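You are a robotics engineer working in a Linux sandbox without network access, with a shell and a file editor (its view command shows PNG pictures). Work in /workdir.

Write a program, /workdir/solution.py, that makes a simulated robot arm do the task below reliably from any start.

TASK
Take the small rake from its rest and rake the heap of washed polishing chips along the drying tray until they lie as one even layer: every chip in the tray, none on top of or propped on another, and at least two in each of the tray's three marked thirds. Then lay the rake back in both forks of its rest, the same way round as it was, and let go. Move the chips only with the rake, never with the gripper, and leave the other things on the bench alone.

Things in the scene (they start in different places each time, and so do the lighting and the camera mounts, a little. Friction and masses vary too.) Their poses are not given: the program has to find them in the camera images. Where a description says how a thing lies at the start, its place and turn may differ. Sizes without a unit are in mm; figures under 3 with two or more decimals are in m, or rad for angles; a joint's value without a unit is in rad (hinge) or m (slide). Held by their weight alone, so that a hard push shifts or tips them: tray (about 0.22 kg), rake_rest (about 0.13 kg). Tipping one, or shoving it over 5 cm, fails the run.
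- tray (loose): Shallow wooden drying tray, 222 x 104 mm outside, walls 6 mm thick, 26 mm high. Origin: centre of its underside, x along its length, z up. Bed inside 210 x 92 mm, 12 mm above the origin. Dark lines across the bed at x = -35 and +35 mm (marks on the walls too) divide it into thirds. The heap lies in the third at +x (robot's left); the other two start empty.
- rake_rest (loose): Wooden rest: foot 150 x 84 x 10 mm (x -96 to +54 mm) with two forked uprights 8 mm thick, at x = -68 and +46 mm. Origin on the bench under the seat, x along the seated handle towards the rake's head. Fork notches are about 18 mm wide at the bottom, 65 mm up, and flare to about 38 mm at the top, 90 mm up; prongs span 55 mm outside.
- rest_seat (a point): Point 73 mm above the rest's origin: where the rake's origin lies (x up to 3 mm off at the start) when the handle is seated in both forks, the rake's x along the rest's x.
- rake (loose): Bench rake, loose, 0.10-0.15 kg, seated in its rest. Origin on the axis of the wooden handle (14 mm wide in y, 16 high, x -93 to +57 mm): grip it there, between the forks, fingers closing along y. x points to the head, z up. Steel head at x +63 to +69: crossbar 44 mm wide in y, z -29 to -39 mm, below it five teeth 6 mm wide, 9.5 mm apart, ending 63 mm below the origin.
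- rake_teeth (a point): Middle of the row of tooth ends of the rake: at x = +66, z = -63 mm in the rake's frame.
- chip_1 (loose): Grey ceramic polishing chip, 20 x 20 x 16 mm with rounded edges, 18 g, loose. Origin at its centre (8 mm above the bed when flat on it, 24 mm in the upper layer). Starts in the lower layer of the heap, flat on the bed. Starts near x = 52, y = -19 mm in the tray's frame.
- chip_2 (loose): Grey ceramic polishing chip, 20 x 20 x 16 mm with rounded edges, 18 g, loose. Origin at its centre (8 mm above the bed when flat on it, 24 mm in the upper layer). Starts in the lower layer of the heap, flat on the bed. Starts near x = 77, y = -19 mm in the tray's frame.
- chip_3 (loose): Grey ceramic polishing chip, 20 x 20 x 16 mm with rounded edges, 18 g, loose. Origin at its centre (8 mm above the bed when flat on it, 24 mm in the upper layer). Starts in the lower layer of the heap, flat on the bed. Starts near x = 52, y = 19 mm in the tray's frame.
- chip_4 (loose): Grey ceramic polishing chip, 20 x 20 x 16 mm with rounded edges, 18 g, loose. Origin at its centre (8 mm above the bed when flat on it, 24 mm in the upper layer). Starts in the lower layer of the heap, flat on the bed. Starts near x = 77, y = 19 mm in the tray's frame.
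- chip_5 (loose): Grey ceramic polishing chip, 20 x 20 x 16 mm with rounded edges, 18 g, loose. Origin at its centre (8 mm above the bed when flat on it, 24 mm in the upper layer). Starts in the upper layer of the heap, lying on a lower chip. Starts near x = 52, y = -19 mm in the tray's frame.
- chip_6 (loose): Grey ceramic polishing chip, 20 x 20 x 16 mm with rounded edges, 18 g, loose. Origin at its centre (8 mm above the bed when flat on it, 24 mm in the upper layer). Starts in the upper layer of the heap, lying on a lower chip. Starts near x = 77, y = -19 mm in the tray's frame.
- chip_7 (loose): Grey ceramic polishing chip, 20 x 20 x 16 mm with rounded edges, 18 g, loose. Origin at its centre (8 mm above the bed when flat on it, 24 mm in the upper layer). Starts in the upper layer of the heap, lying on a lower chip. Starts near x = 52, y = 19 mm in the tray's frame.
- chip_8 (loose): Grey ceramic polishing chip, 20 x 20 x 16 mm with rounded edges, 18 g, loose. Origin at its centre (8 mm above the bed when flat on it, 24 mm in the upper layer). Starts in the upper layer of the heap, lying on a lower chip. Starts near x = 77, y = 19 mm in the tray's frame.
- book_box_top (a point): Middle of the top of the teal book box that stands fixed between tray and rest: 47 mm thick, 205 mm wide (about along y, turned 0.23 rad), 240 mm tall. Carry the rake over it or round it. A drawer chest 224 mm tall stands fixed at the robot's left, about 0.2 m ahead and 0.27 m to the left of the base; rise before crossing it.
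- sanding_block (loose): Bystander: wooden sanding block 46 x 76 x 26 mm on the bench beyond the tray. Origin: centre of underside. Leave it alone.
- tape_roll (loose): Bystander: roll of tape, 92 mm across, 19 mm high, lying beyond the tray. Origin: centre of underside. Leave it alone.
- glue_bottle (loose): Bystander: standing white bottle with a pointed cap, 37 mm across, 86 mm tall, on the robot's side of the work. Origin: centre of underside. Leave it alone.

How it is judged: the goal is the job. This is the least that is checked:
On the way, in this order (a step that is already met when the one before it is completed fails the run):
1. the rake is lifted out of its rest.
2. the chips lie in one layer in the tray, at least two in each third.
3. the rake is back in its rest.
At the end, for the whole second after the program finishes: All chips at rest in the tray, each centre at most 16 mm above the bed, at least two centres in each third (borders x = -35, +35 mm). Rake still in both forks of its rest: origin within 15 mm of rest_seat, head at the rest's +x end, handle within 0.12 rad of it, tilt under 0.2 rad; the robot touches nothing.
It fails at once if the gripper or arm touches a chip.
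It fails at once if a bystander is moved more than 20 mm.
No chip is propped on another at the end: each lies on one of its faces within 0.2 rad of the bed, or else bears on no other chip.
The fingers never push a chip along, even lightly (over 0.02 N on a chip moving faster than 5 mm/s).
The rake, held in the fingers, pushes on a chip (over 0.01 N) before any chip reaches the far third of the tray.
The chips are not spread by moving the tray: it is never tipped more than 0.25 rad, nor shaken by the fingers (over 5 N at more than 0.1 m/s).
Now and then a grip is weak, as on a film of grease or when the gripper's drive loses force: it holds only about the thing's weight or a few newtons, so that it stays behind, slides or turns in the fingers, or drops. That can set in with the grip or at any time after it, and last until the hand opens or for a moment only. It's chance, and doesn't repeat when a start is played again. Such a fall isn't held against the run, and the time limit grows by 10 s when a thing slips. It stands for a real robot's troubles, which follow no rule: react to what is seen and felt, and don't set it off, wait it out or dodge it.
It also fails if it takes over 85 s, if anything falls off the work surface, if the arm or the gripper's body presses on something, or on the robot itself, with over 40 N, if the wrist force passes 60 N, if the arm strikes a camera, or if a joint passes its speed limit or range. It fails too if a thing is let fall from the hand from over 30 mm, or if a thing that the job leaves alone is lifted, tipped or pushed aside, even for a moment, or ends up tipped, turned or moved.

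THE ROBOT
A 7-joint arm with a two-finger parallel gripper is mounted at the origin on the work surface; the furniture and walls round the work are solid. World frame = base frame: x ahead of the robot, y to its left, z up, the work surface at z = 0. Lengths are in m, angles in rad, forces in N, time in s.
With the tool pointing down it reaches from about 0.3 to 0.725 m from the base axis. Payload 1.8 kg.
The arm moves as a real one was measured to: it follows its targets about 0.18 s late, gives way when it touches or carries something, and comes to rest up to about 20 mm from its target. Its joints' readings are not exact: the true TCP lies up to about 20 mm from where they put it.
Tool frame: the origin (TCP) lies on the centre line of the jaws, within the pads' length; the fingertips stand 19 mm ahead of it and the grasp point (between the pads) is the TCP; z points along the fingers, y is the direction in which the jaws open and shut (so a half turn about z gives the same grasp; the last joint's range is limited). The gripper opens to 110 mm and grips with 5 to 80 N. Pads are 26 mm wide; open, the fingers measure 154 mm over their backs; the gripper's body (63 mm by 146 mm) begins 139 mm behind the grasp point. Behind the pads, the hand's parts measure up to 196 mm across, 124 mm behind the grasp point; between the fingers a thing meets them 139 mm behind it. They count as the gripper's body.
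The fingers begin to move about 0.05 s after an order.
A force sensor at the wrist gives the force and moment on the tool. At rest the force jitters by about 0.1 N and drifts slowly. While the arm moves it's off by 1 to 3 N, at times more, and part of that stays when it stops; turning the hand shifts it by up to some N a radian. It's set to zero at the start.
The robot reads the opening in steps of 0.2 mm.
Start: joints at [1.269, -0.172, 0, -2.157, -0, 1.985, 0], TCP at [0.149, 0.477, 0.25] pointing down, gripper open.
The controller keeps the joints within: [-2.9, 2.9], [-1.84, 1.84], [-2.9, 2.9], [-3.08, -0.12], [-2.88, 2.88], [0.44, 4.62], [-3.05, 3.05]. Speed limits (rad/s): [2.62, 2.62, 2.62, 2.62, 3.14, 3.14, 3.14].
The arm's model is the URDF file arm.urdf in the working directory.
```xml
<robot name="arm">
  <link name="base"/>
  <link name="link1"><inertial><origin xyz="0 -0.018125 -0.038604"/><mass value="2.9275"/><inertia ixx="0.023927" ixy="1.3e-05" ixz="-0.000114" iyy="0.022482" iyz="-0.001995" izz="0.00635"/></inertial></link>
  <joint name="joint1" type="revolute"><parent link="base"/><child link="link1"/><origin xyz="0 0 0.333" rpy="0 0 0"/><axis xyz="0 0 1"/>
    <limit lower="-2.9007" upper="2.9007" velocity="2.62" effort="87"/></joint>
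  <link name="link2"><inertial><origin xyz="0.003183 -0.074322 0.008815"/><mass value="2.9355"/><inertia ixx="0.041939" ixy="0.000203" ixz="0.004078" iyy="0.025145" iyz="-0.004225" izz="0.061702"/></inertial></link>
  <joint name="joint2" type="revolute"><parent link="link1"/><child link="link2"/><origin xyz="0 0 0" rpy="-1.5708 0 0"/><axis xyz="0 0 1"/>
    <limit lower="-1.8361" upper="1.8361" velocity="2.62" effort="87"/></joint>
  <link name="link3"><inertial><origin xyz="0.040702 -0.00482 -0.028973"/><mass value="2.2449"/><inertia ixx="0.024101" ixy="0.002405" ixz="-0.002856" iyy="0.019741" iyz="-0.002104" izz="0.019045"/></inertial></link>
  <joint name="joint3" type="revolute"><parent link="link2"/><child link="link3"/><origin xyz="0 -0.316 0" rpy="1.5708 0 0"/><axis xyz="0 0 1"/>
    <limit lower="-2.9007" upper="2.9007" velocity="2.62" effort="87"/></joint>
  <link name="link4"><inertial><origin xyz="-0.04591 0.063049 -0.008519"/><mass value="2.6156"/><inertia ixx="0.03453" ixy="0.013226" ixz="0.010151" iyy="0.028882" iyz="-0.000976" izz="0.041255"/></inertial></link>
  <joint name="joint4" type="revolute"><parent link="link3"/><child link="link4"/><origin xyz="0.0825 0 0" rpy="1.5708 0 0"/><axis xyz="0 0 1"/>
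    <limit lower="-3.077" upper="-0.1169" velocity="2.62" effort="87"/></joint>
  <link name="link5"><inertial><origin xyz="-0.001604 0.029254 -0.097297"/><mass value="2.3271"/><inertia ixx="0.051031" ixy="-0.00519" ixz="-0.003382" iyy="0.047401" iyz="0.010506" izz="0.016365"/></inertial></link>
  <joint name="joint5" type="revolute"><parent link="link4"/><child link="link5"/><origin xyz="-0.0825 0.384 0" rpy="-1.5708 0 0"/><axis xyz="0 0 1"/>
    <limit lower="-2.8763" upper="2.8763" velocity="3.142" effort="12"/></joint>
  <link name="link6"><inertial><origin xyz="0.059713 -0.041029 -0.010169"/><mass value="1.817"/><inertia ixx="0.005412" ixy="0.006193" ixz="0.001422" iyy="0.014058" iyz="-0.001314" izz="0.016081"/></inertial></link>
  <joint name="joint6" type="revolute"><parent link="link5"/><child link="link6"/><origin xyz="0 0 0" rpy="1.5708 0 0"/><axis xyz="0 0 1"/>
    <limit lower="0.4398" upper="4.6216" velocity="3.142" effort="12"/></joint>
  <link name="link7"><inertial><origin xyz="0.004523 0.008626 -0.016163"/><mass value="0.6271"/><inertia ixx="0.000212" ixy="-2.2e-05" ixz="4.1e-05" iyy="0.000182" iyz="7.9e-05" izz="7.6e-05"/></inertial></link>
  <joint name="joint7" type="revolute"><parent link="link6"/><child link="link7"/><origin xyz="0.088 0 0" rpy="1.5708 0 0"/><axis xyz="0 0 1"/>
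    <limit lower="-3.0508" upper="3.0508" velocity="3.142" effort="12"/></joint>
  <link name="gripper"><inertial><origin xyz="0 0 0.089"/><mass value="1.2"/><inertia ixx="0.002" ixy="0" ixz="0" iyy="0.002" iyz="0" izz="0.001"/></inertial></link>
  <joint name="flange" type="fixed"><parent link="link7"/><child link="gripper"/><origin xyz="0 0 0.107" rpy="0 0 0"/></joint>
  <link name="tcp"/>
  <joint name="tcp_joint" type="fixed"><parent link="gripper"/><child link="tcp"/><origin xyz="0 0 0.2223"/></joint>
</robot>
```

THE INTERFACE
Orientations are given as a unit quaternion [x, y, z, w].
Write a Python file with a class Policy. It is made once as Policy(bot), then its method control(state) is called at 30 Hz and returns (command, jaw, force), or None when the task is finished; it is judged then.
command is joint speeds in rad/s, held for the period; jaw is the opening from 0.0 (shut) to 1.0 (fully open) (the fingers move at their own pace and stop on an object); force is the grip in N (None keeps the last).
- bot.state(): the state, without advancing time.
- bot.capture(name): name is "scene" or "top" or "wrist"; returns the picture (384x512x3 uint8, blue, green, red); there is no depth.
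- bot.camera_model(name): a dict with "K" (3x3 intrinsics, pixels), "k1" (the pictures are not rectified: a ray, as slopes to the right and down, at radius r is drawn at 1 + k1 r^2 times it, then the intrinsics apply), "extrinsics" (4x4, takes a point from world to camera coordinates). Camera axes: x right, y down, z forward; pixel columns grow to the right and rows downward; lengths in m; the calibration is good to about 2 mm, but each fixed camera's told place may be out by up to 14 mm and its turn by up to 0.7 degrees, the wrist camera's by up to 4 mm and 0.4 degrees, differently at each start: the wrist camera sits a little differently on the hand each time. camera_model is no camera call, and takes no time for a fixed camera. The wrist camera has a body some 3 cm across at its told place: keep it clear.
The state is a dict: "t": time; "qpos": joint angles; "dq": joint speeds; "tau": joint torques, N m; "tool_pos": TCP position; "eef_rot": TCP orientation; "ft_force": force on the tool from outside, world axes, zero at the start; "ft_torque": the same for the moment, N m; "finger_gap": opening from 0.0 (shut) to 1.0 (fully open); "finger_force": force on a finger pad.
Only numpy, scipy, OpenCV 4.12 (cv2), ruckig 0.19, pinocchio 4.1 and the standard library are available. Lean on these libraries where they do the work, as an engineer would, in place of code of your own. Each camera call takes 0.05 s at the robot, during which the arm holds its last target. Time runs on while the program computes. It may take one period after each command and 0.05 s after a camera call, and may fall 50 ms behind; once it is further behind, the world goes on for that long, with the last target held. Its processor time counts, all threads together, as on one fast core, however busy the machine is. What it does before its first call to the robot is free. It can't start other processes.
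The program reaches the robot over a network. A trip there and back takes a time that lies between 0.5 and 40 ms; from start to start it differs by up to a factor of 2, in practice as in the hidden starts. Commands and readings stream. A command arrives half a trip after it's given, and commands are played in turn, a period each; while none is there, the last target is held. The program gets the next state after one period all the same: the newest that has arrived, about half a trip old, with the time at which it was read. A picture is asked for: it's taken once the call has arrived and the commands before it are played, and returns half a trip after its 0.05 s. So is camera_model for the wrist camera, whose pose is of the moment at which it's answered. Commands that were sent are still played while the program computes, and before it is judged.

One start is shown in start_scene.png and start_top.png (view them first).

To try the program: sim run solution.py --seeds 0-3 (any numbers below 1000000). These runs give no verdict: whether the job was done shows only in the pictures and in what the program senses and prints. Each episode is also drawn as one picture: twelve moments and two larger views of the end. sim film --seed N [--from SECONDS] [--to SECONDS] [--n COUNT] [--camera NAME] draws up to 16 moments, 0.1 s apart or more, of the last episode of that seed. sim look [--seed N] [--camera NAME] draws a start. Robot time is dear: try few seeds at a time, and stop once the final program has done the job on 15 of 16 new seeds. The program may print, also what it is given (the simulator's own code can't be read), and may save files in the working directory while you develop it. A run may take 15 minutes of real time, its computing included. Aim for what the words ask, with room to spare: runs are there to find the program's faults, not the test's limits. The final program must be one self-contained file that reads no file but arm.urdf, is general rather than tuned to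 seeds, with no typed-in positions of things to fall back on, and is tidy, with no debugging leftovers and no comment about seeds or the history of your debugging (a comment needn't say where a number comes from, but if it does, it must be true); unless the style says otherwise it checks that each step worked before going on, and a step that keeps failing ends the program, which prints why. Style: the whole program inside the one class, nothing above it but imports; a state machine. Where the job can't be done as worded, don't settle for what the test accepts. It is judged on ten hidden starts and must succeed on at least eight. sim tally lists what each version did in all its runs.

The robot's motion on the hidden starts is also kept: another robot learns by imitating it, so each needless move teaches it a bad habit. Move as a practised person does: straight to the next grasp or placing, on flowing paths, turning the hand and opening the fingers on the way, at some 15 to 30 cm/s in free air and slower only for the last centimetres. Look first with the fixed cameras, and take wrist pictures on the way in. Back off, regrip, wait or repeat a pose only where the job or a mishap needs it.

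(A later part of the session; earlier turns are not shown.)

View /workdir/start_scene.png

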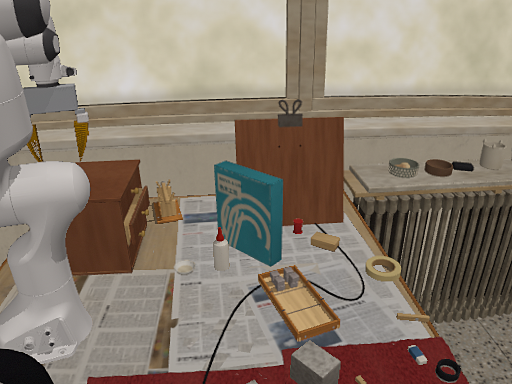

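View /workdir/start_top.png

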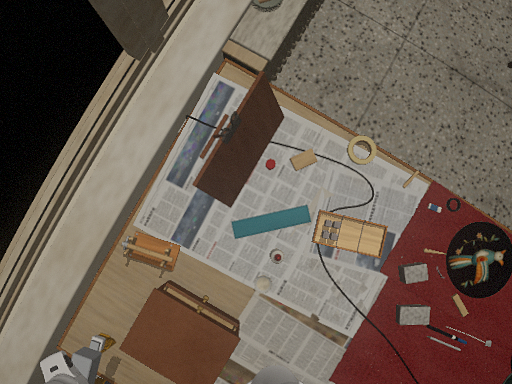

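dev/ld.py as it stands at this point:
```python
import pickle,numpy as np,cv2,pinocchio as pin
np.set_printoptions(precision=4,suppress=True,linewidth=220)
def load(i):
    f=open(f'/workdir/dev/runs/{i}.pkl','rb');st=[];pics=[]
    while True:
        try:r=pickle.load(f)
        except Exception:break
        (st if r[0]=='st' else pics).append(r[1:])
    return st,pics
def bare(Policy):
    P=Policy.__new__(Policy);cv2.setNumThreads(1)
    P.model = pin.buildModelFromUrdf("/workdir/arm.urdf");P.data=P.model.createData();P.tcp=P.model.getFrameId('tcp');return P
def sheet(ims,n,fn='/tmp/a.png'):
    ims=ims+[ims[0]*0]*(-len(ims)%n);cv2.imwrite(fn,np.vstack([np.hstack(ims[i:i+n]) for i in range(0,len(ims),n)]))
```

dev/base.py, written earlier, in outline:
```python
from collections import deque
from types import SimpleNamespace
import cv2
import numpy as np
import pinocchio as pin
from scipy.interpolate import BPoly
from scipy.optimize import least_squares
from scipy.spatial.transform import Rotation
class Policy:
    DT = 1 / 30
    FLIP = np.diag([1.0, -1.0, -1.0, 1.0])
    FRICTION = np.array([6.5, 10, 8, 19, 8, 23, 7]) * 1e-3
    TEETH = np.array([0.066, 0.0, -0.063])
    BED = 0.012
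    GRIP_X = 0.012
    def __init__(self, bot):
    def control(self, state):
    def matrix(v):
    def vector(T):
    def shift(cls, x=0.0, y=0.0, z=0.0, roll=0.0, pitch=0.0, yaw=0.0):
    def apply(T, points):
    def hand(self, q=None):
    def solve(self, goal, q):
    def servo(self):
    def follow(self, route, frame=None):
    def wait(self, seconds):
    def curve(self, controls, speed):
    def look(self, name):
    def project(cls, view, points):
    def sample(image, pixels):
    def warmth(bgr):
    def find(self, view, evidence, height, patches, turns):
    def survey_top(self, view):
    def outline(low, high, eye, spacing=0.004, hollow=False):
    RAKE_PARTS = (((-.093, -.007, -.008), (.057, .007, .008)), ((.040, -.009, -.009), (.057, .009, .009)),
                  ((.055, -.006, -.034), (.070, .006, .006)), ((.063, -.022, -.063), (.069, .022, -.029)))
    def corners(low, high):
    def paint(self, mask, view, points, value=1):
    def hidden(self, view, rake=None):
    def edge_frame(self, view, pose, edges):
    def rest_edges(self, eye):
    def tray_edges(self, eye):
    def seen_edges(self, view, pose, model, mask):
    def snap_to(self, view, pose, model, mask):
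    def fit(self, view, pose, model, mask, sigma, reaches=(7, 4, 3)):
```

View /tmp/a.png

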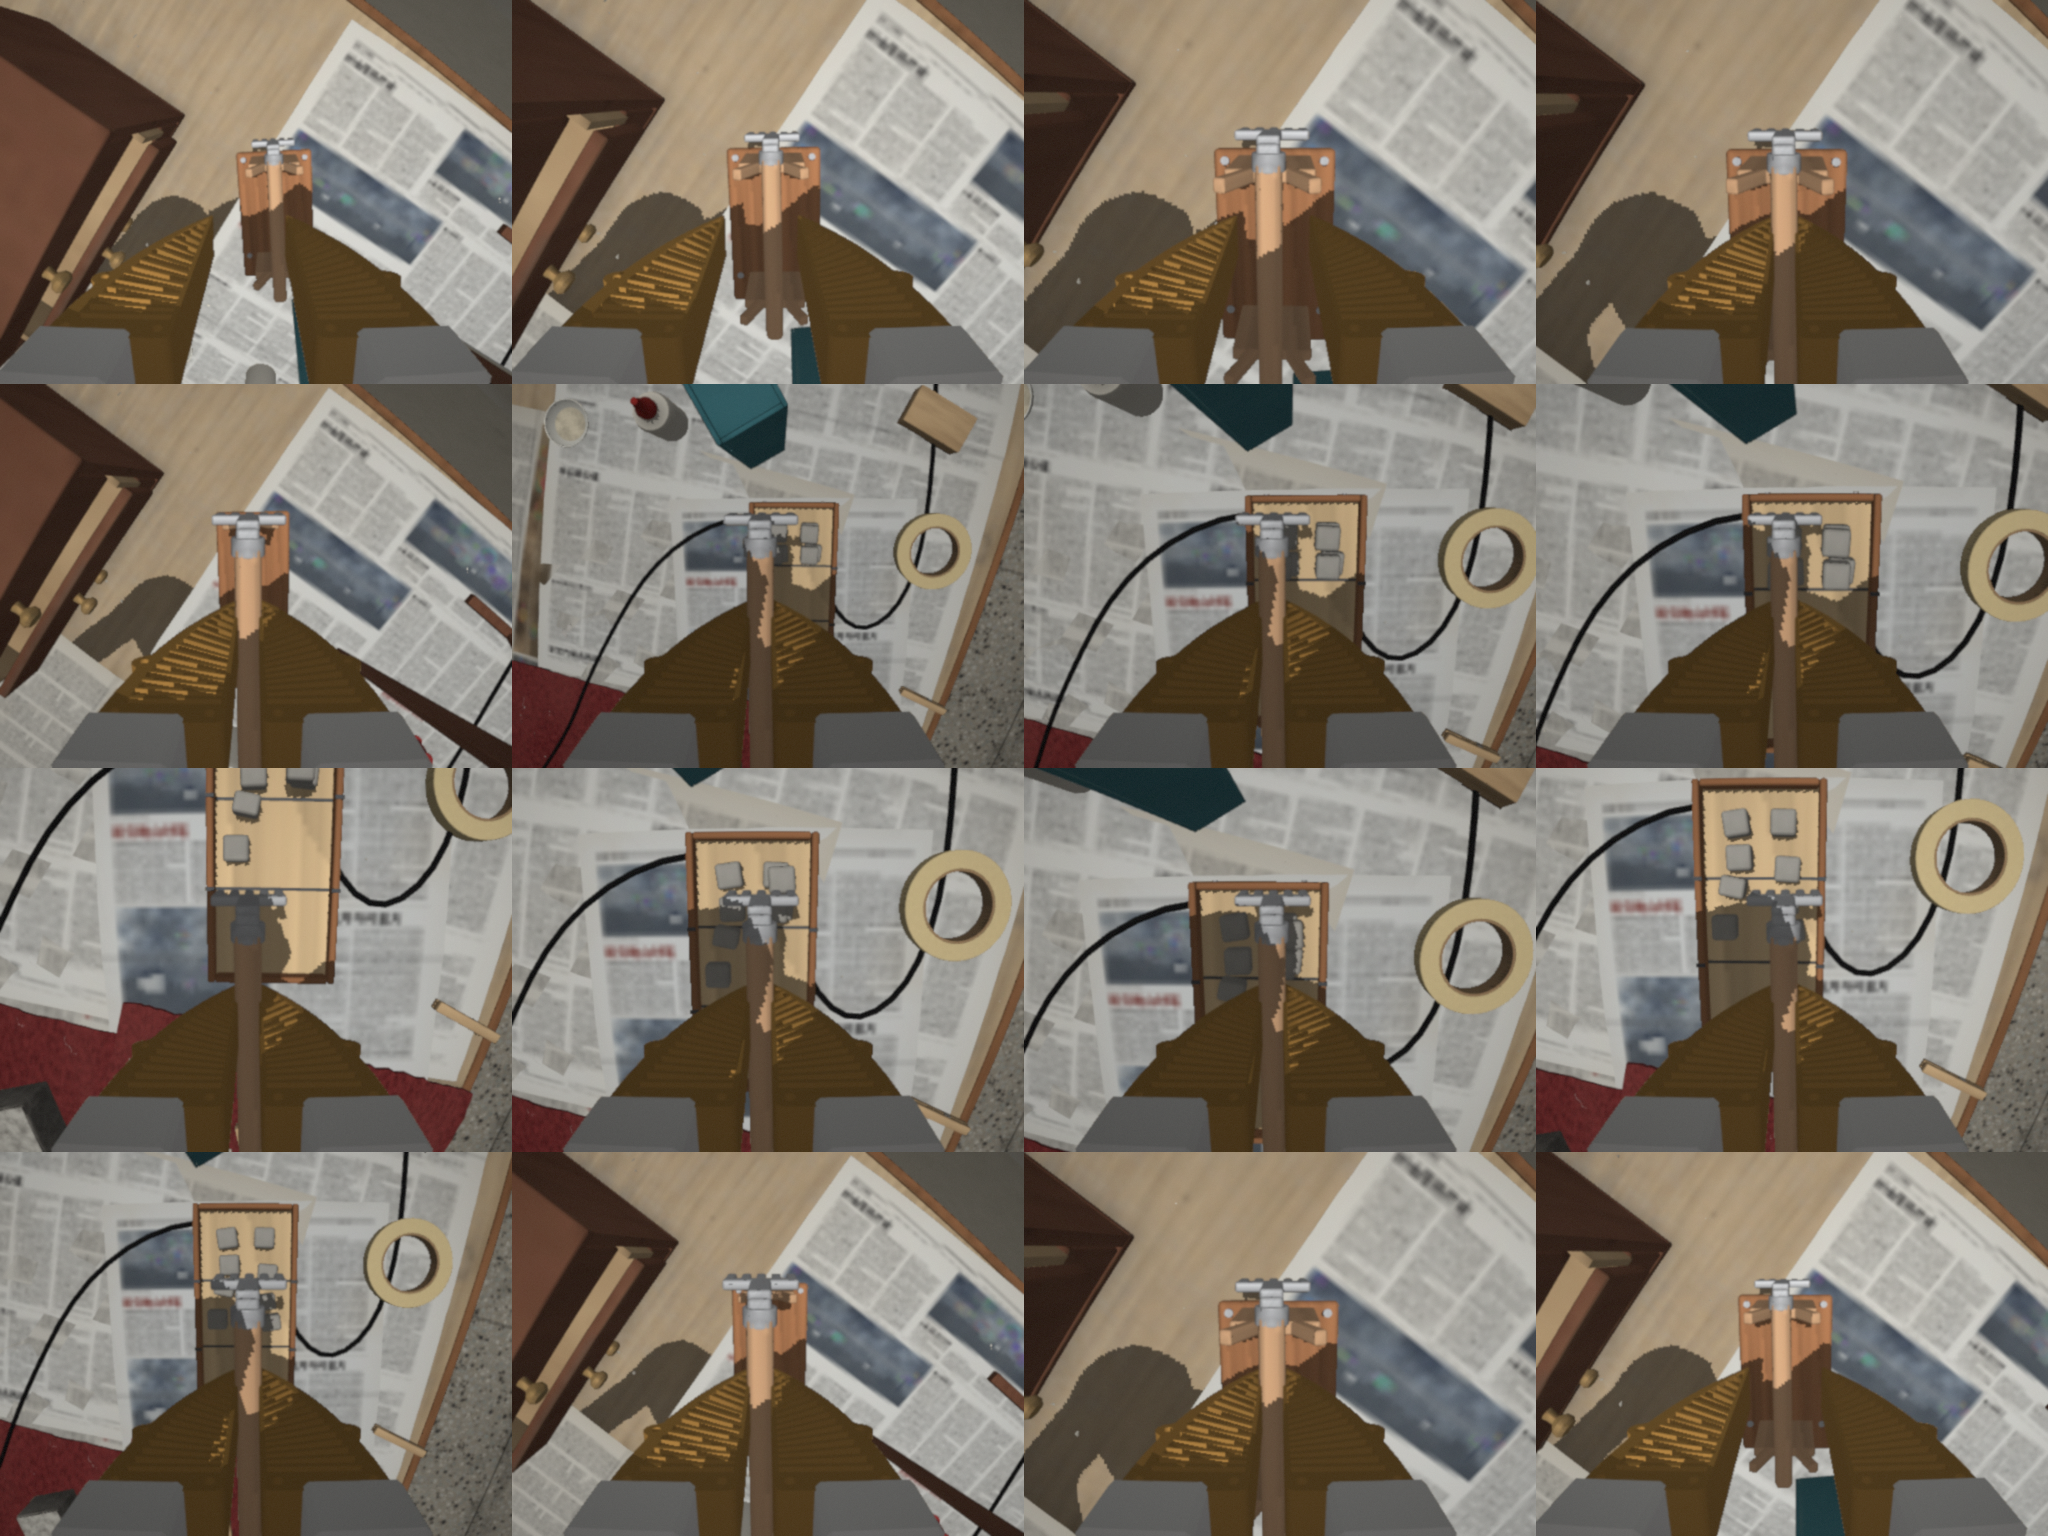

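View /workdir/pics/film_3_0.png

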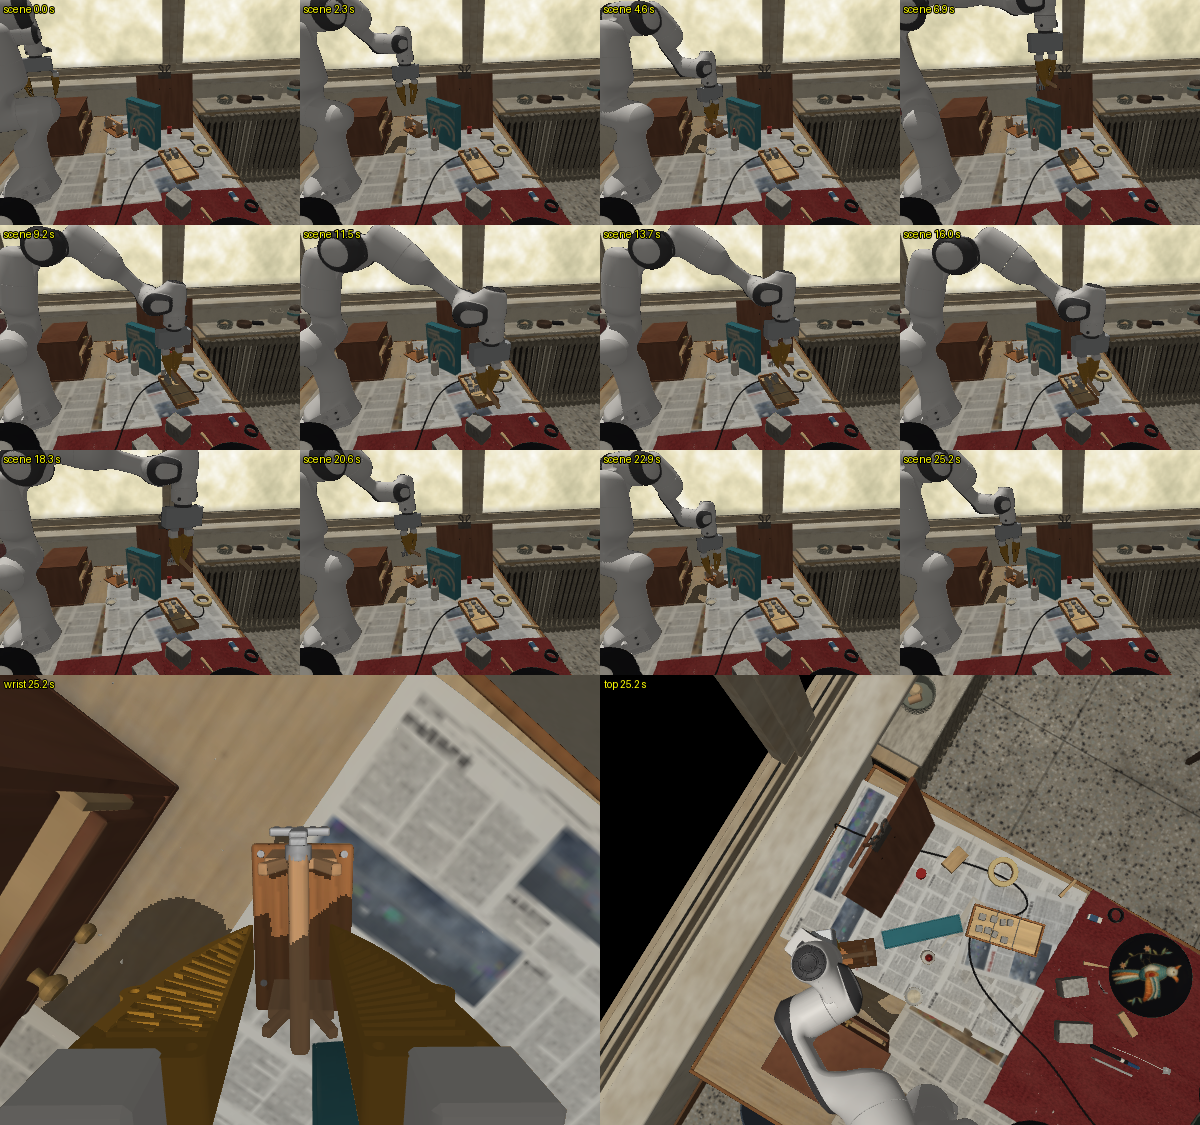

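```bash
cd /workdir; cat > dev/a4.py <<'E'
import sys;sys.path.insert(0,'dev')
from ld import *; from base import Policy
P=bare(Policy);st,pics=load(int(sys.argv[1]))
t=np.array([s[0]['t'] for s in st]);q,dq,tau=(np.array([s[0][k] for s in st]) for k in('qpos','dq','tau'));qs=np.array([s[2] for s in st]);qe=np.array([s[1] for s in st])
def tgt(dl):
    tt=np.ravel(np.c_[t,t+1/30-1e-4]);prev=np.r_[qs[:1],qs[:-1]];v=np.stack([prev,qs],1).reshape(-1,7);o=np.argsort(tt,kind='stable')
    return np.array([np.interp(t-dl,tt[o],v[o,j]) for j in range(7)]).T
a=np.gradient(dq,t,axis=0)
g=np.array([pin.computeGeneralizedGravity(P.model,P.data,x).copy() for x in q]);Ma=np.array([pin.rnea(P.model,P.data,*x).copy() for x in zip(q,dq,a)])-g
im=np.full((1500,1800,3),255,'u1')
for r,j in enumerate((0,1,3,5,6)):
  best=[]
  for dl in (0,.015,.03,.045,.06,.08):
    e=(tgt(dl)-q)[:,j]; k=(abs(dq[:,j])>.015)&(t>.3)
    A=np.c_[Ma[:,j],a[:,j],dq[:,j],np.sign(dq[:,j]),t*0+1]; c=np.linalg.lstsq(A[k],e[k])[0]; best.append(((A@c-e)[k].std(),dl,c,e,A))
  s,dl,c,e,A=min(best,key=lambda x:x[0]);print(j,dl,c,round(s,4))
  B=np.c_[e,dq[:,j],t*0+1];cc=np.linalg.lstsq(B,(tau-g)[:,j])[0];print('   tau',cc,(B@cc-(tau-g)[:,j]).std())
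  f=e-A[:,:3]@c[:3]; y0=150+300*r
  for x,y in zip(dq[:,j],f):cv2.circle(im,(int(200+x*600),int(y0-y*4000)),2,(255,0,0),-1)
  for v,col in((f*4000,(255,0,0)),(dq[:,j]*300,(0,160,0)),((q-qe)[:,j]*4000,(0,0,255)),(t*0,(0,0,0))):
    cv2.polylines(im,[np.c_[420+t*55,y0-v].astype('i4')],False,col)
cv2.imwrite('/tmp/a.png',im)
E
python dev/a4.py 0
```

View /tmp/a.png

```text
0 0.08 [ 0.0098 -0.0107  0.1088  0.0079 -0.0037] 0.0045
   tau [67.0332 -7.1785 -0.1109] 0.6905518692253545
1 0.06 [ 0.0019  0.014   0.1147  0.0116 -0.0088] 0.0091
   tau [ 94.7433 -11.3623  -1.5269] 0.9786023744272144
3 0.06 [-0.0037  0.0145  0.1272  0.0116  0.0013] 0.0101
   tau [34.6644 -3.1597  1.1777] 1.011943847510193
5 0.08 [-0.0146  0.0033  0.1044  0.0208 -0.0047] 0.0065
   tau [24.3122 -1.8331  0.2609] 0.30796635802434713
6 0.08 [-1.1558  0.0045  0.1007  0.0135  0.0005] 0.0026
   tau [21.292  -2.0663 -0.0237] 0.08294550202047703
```

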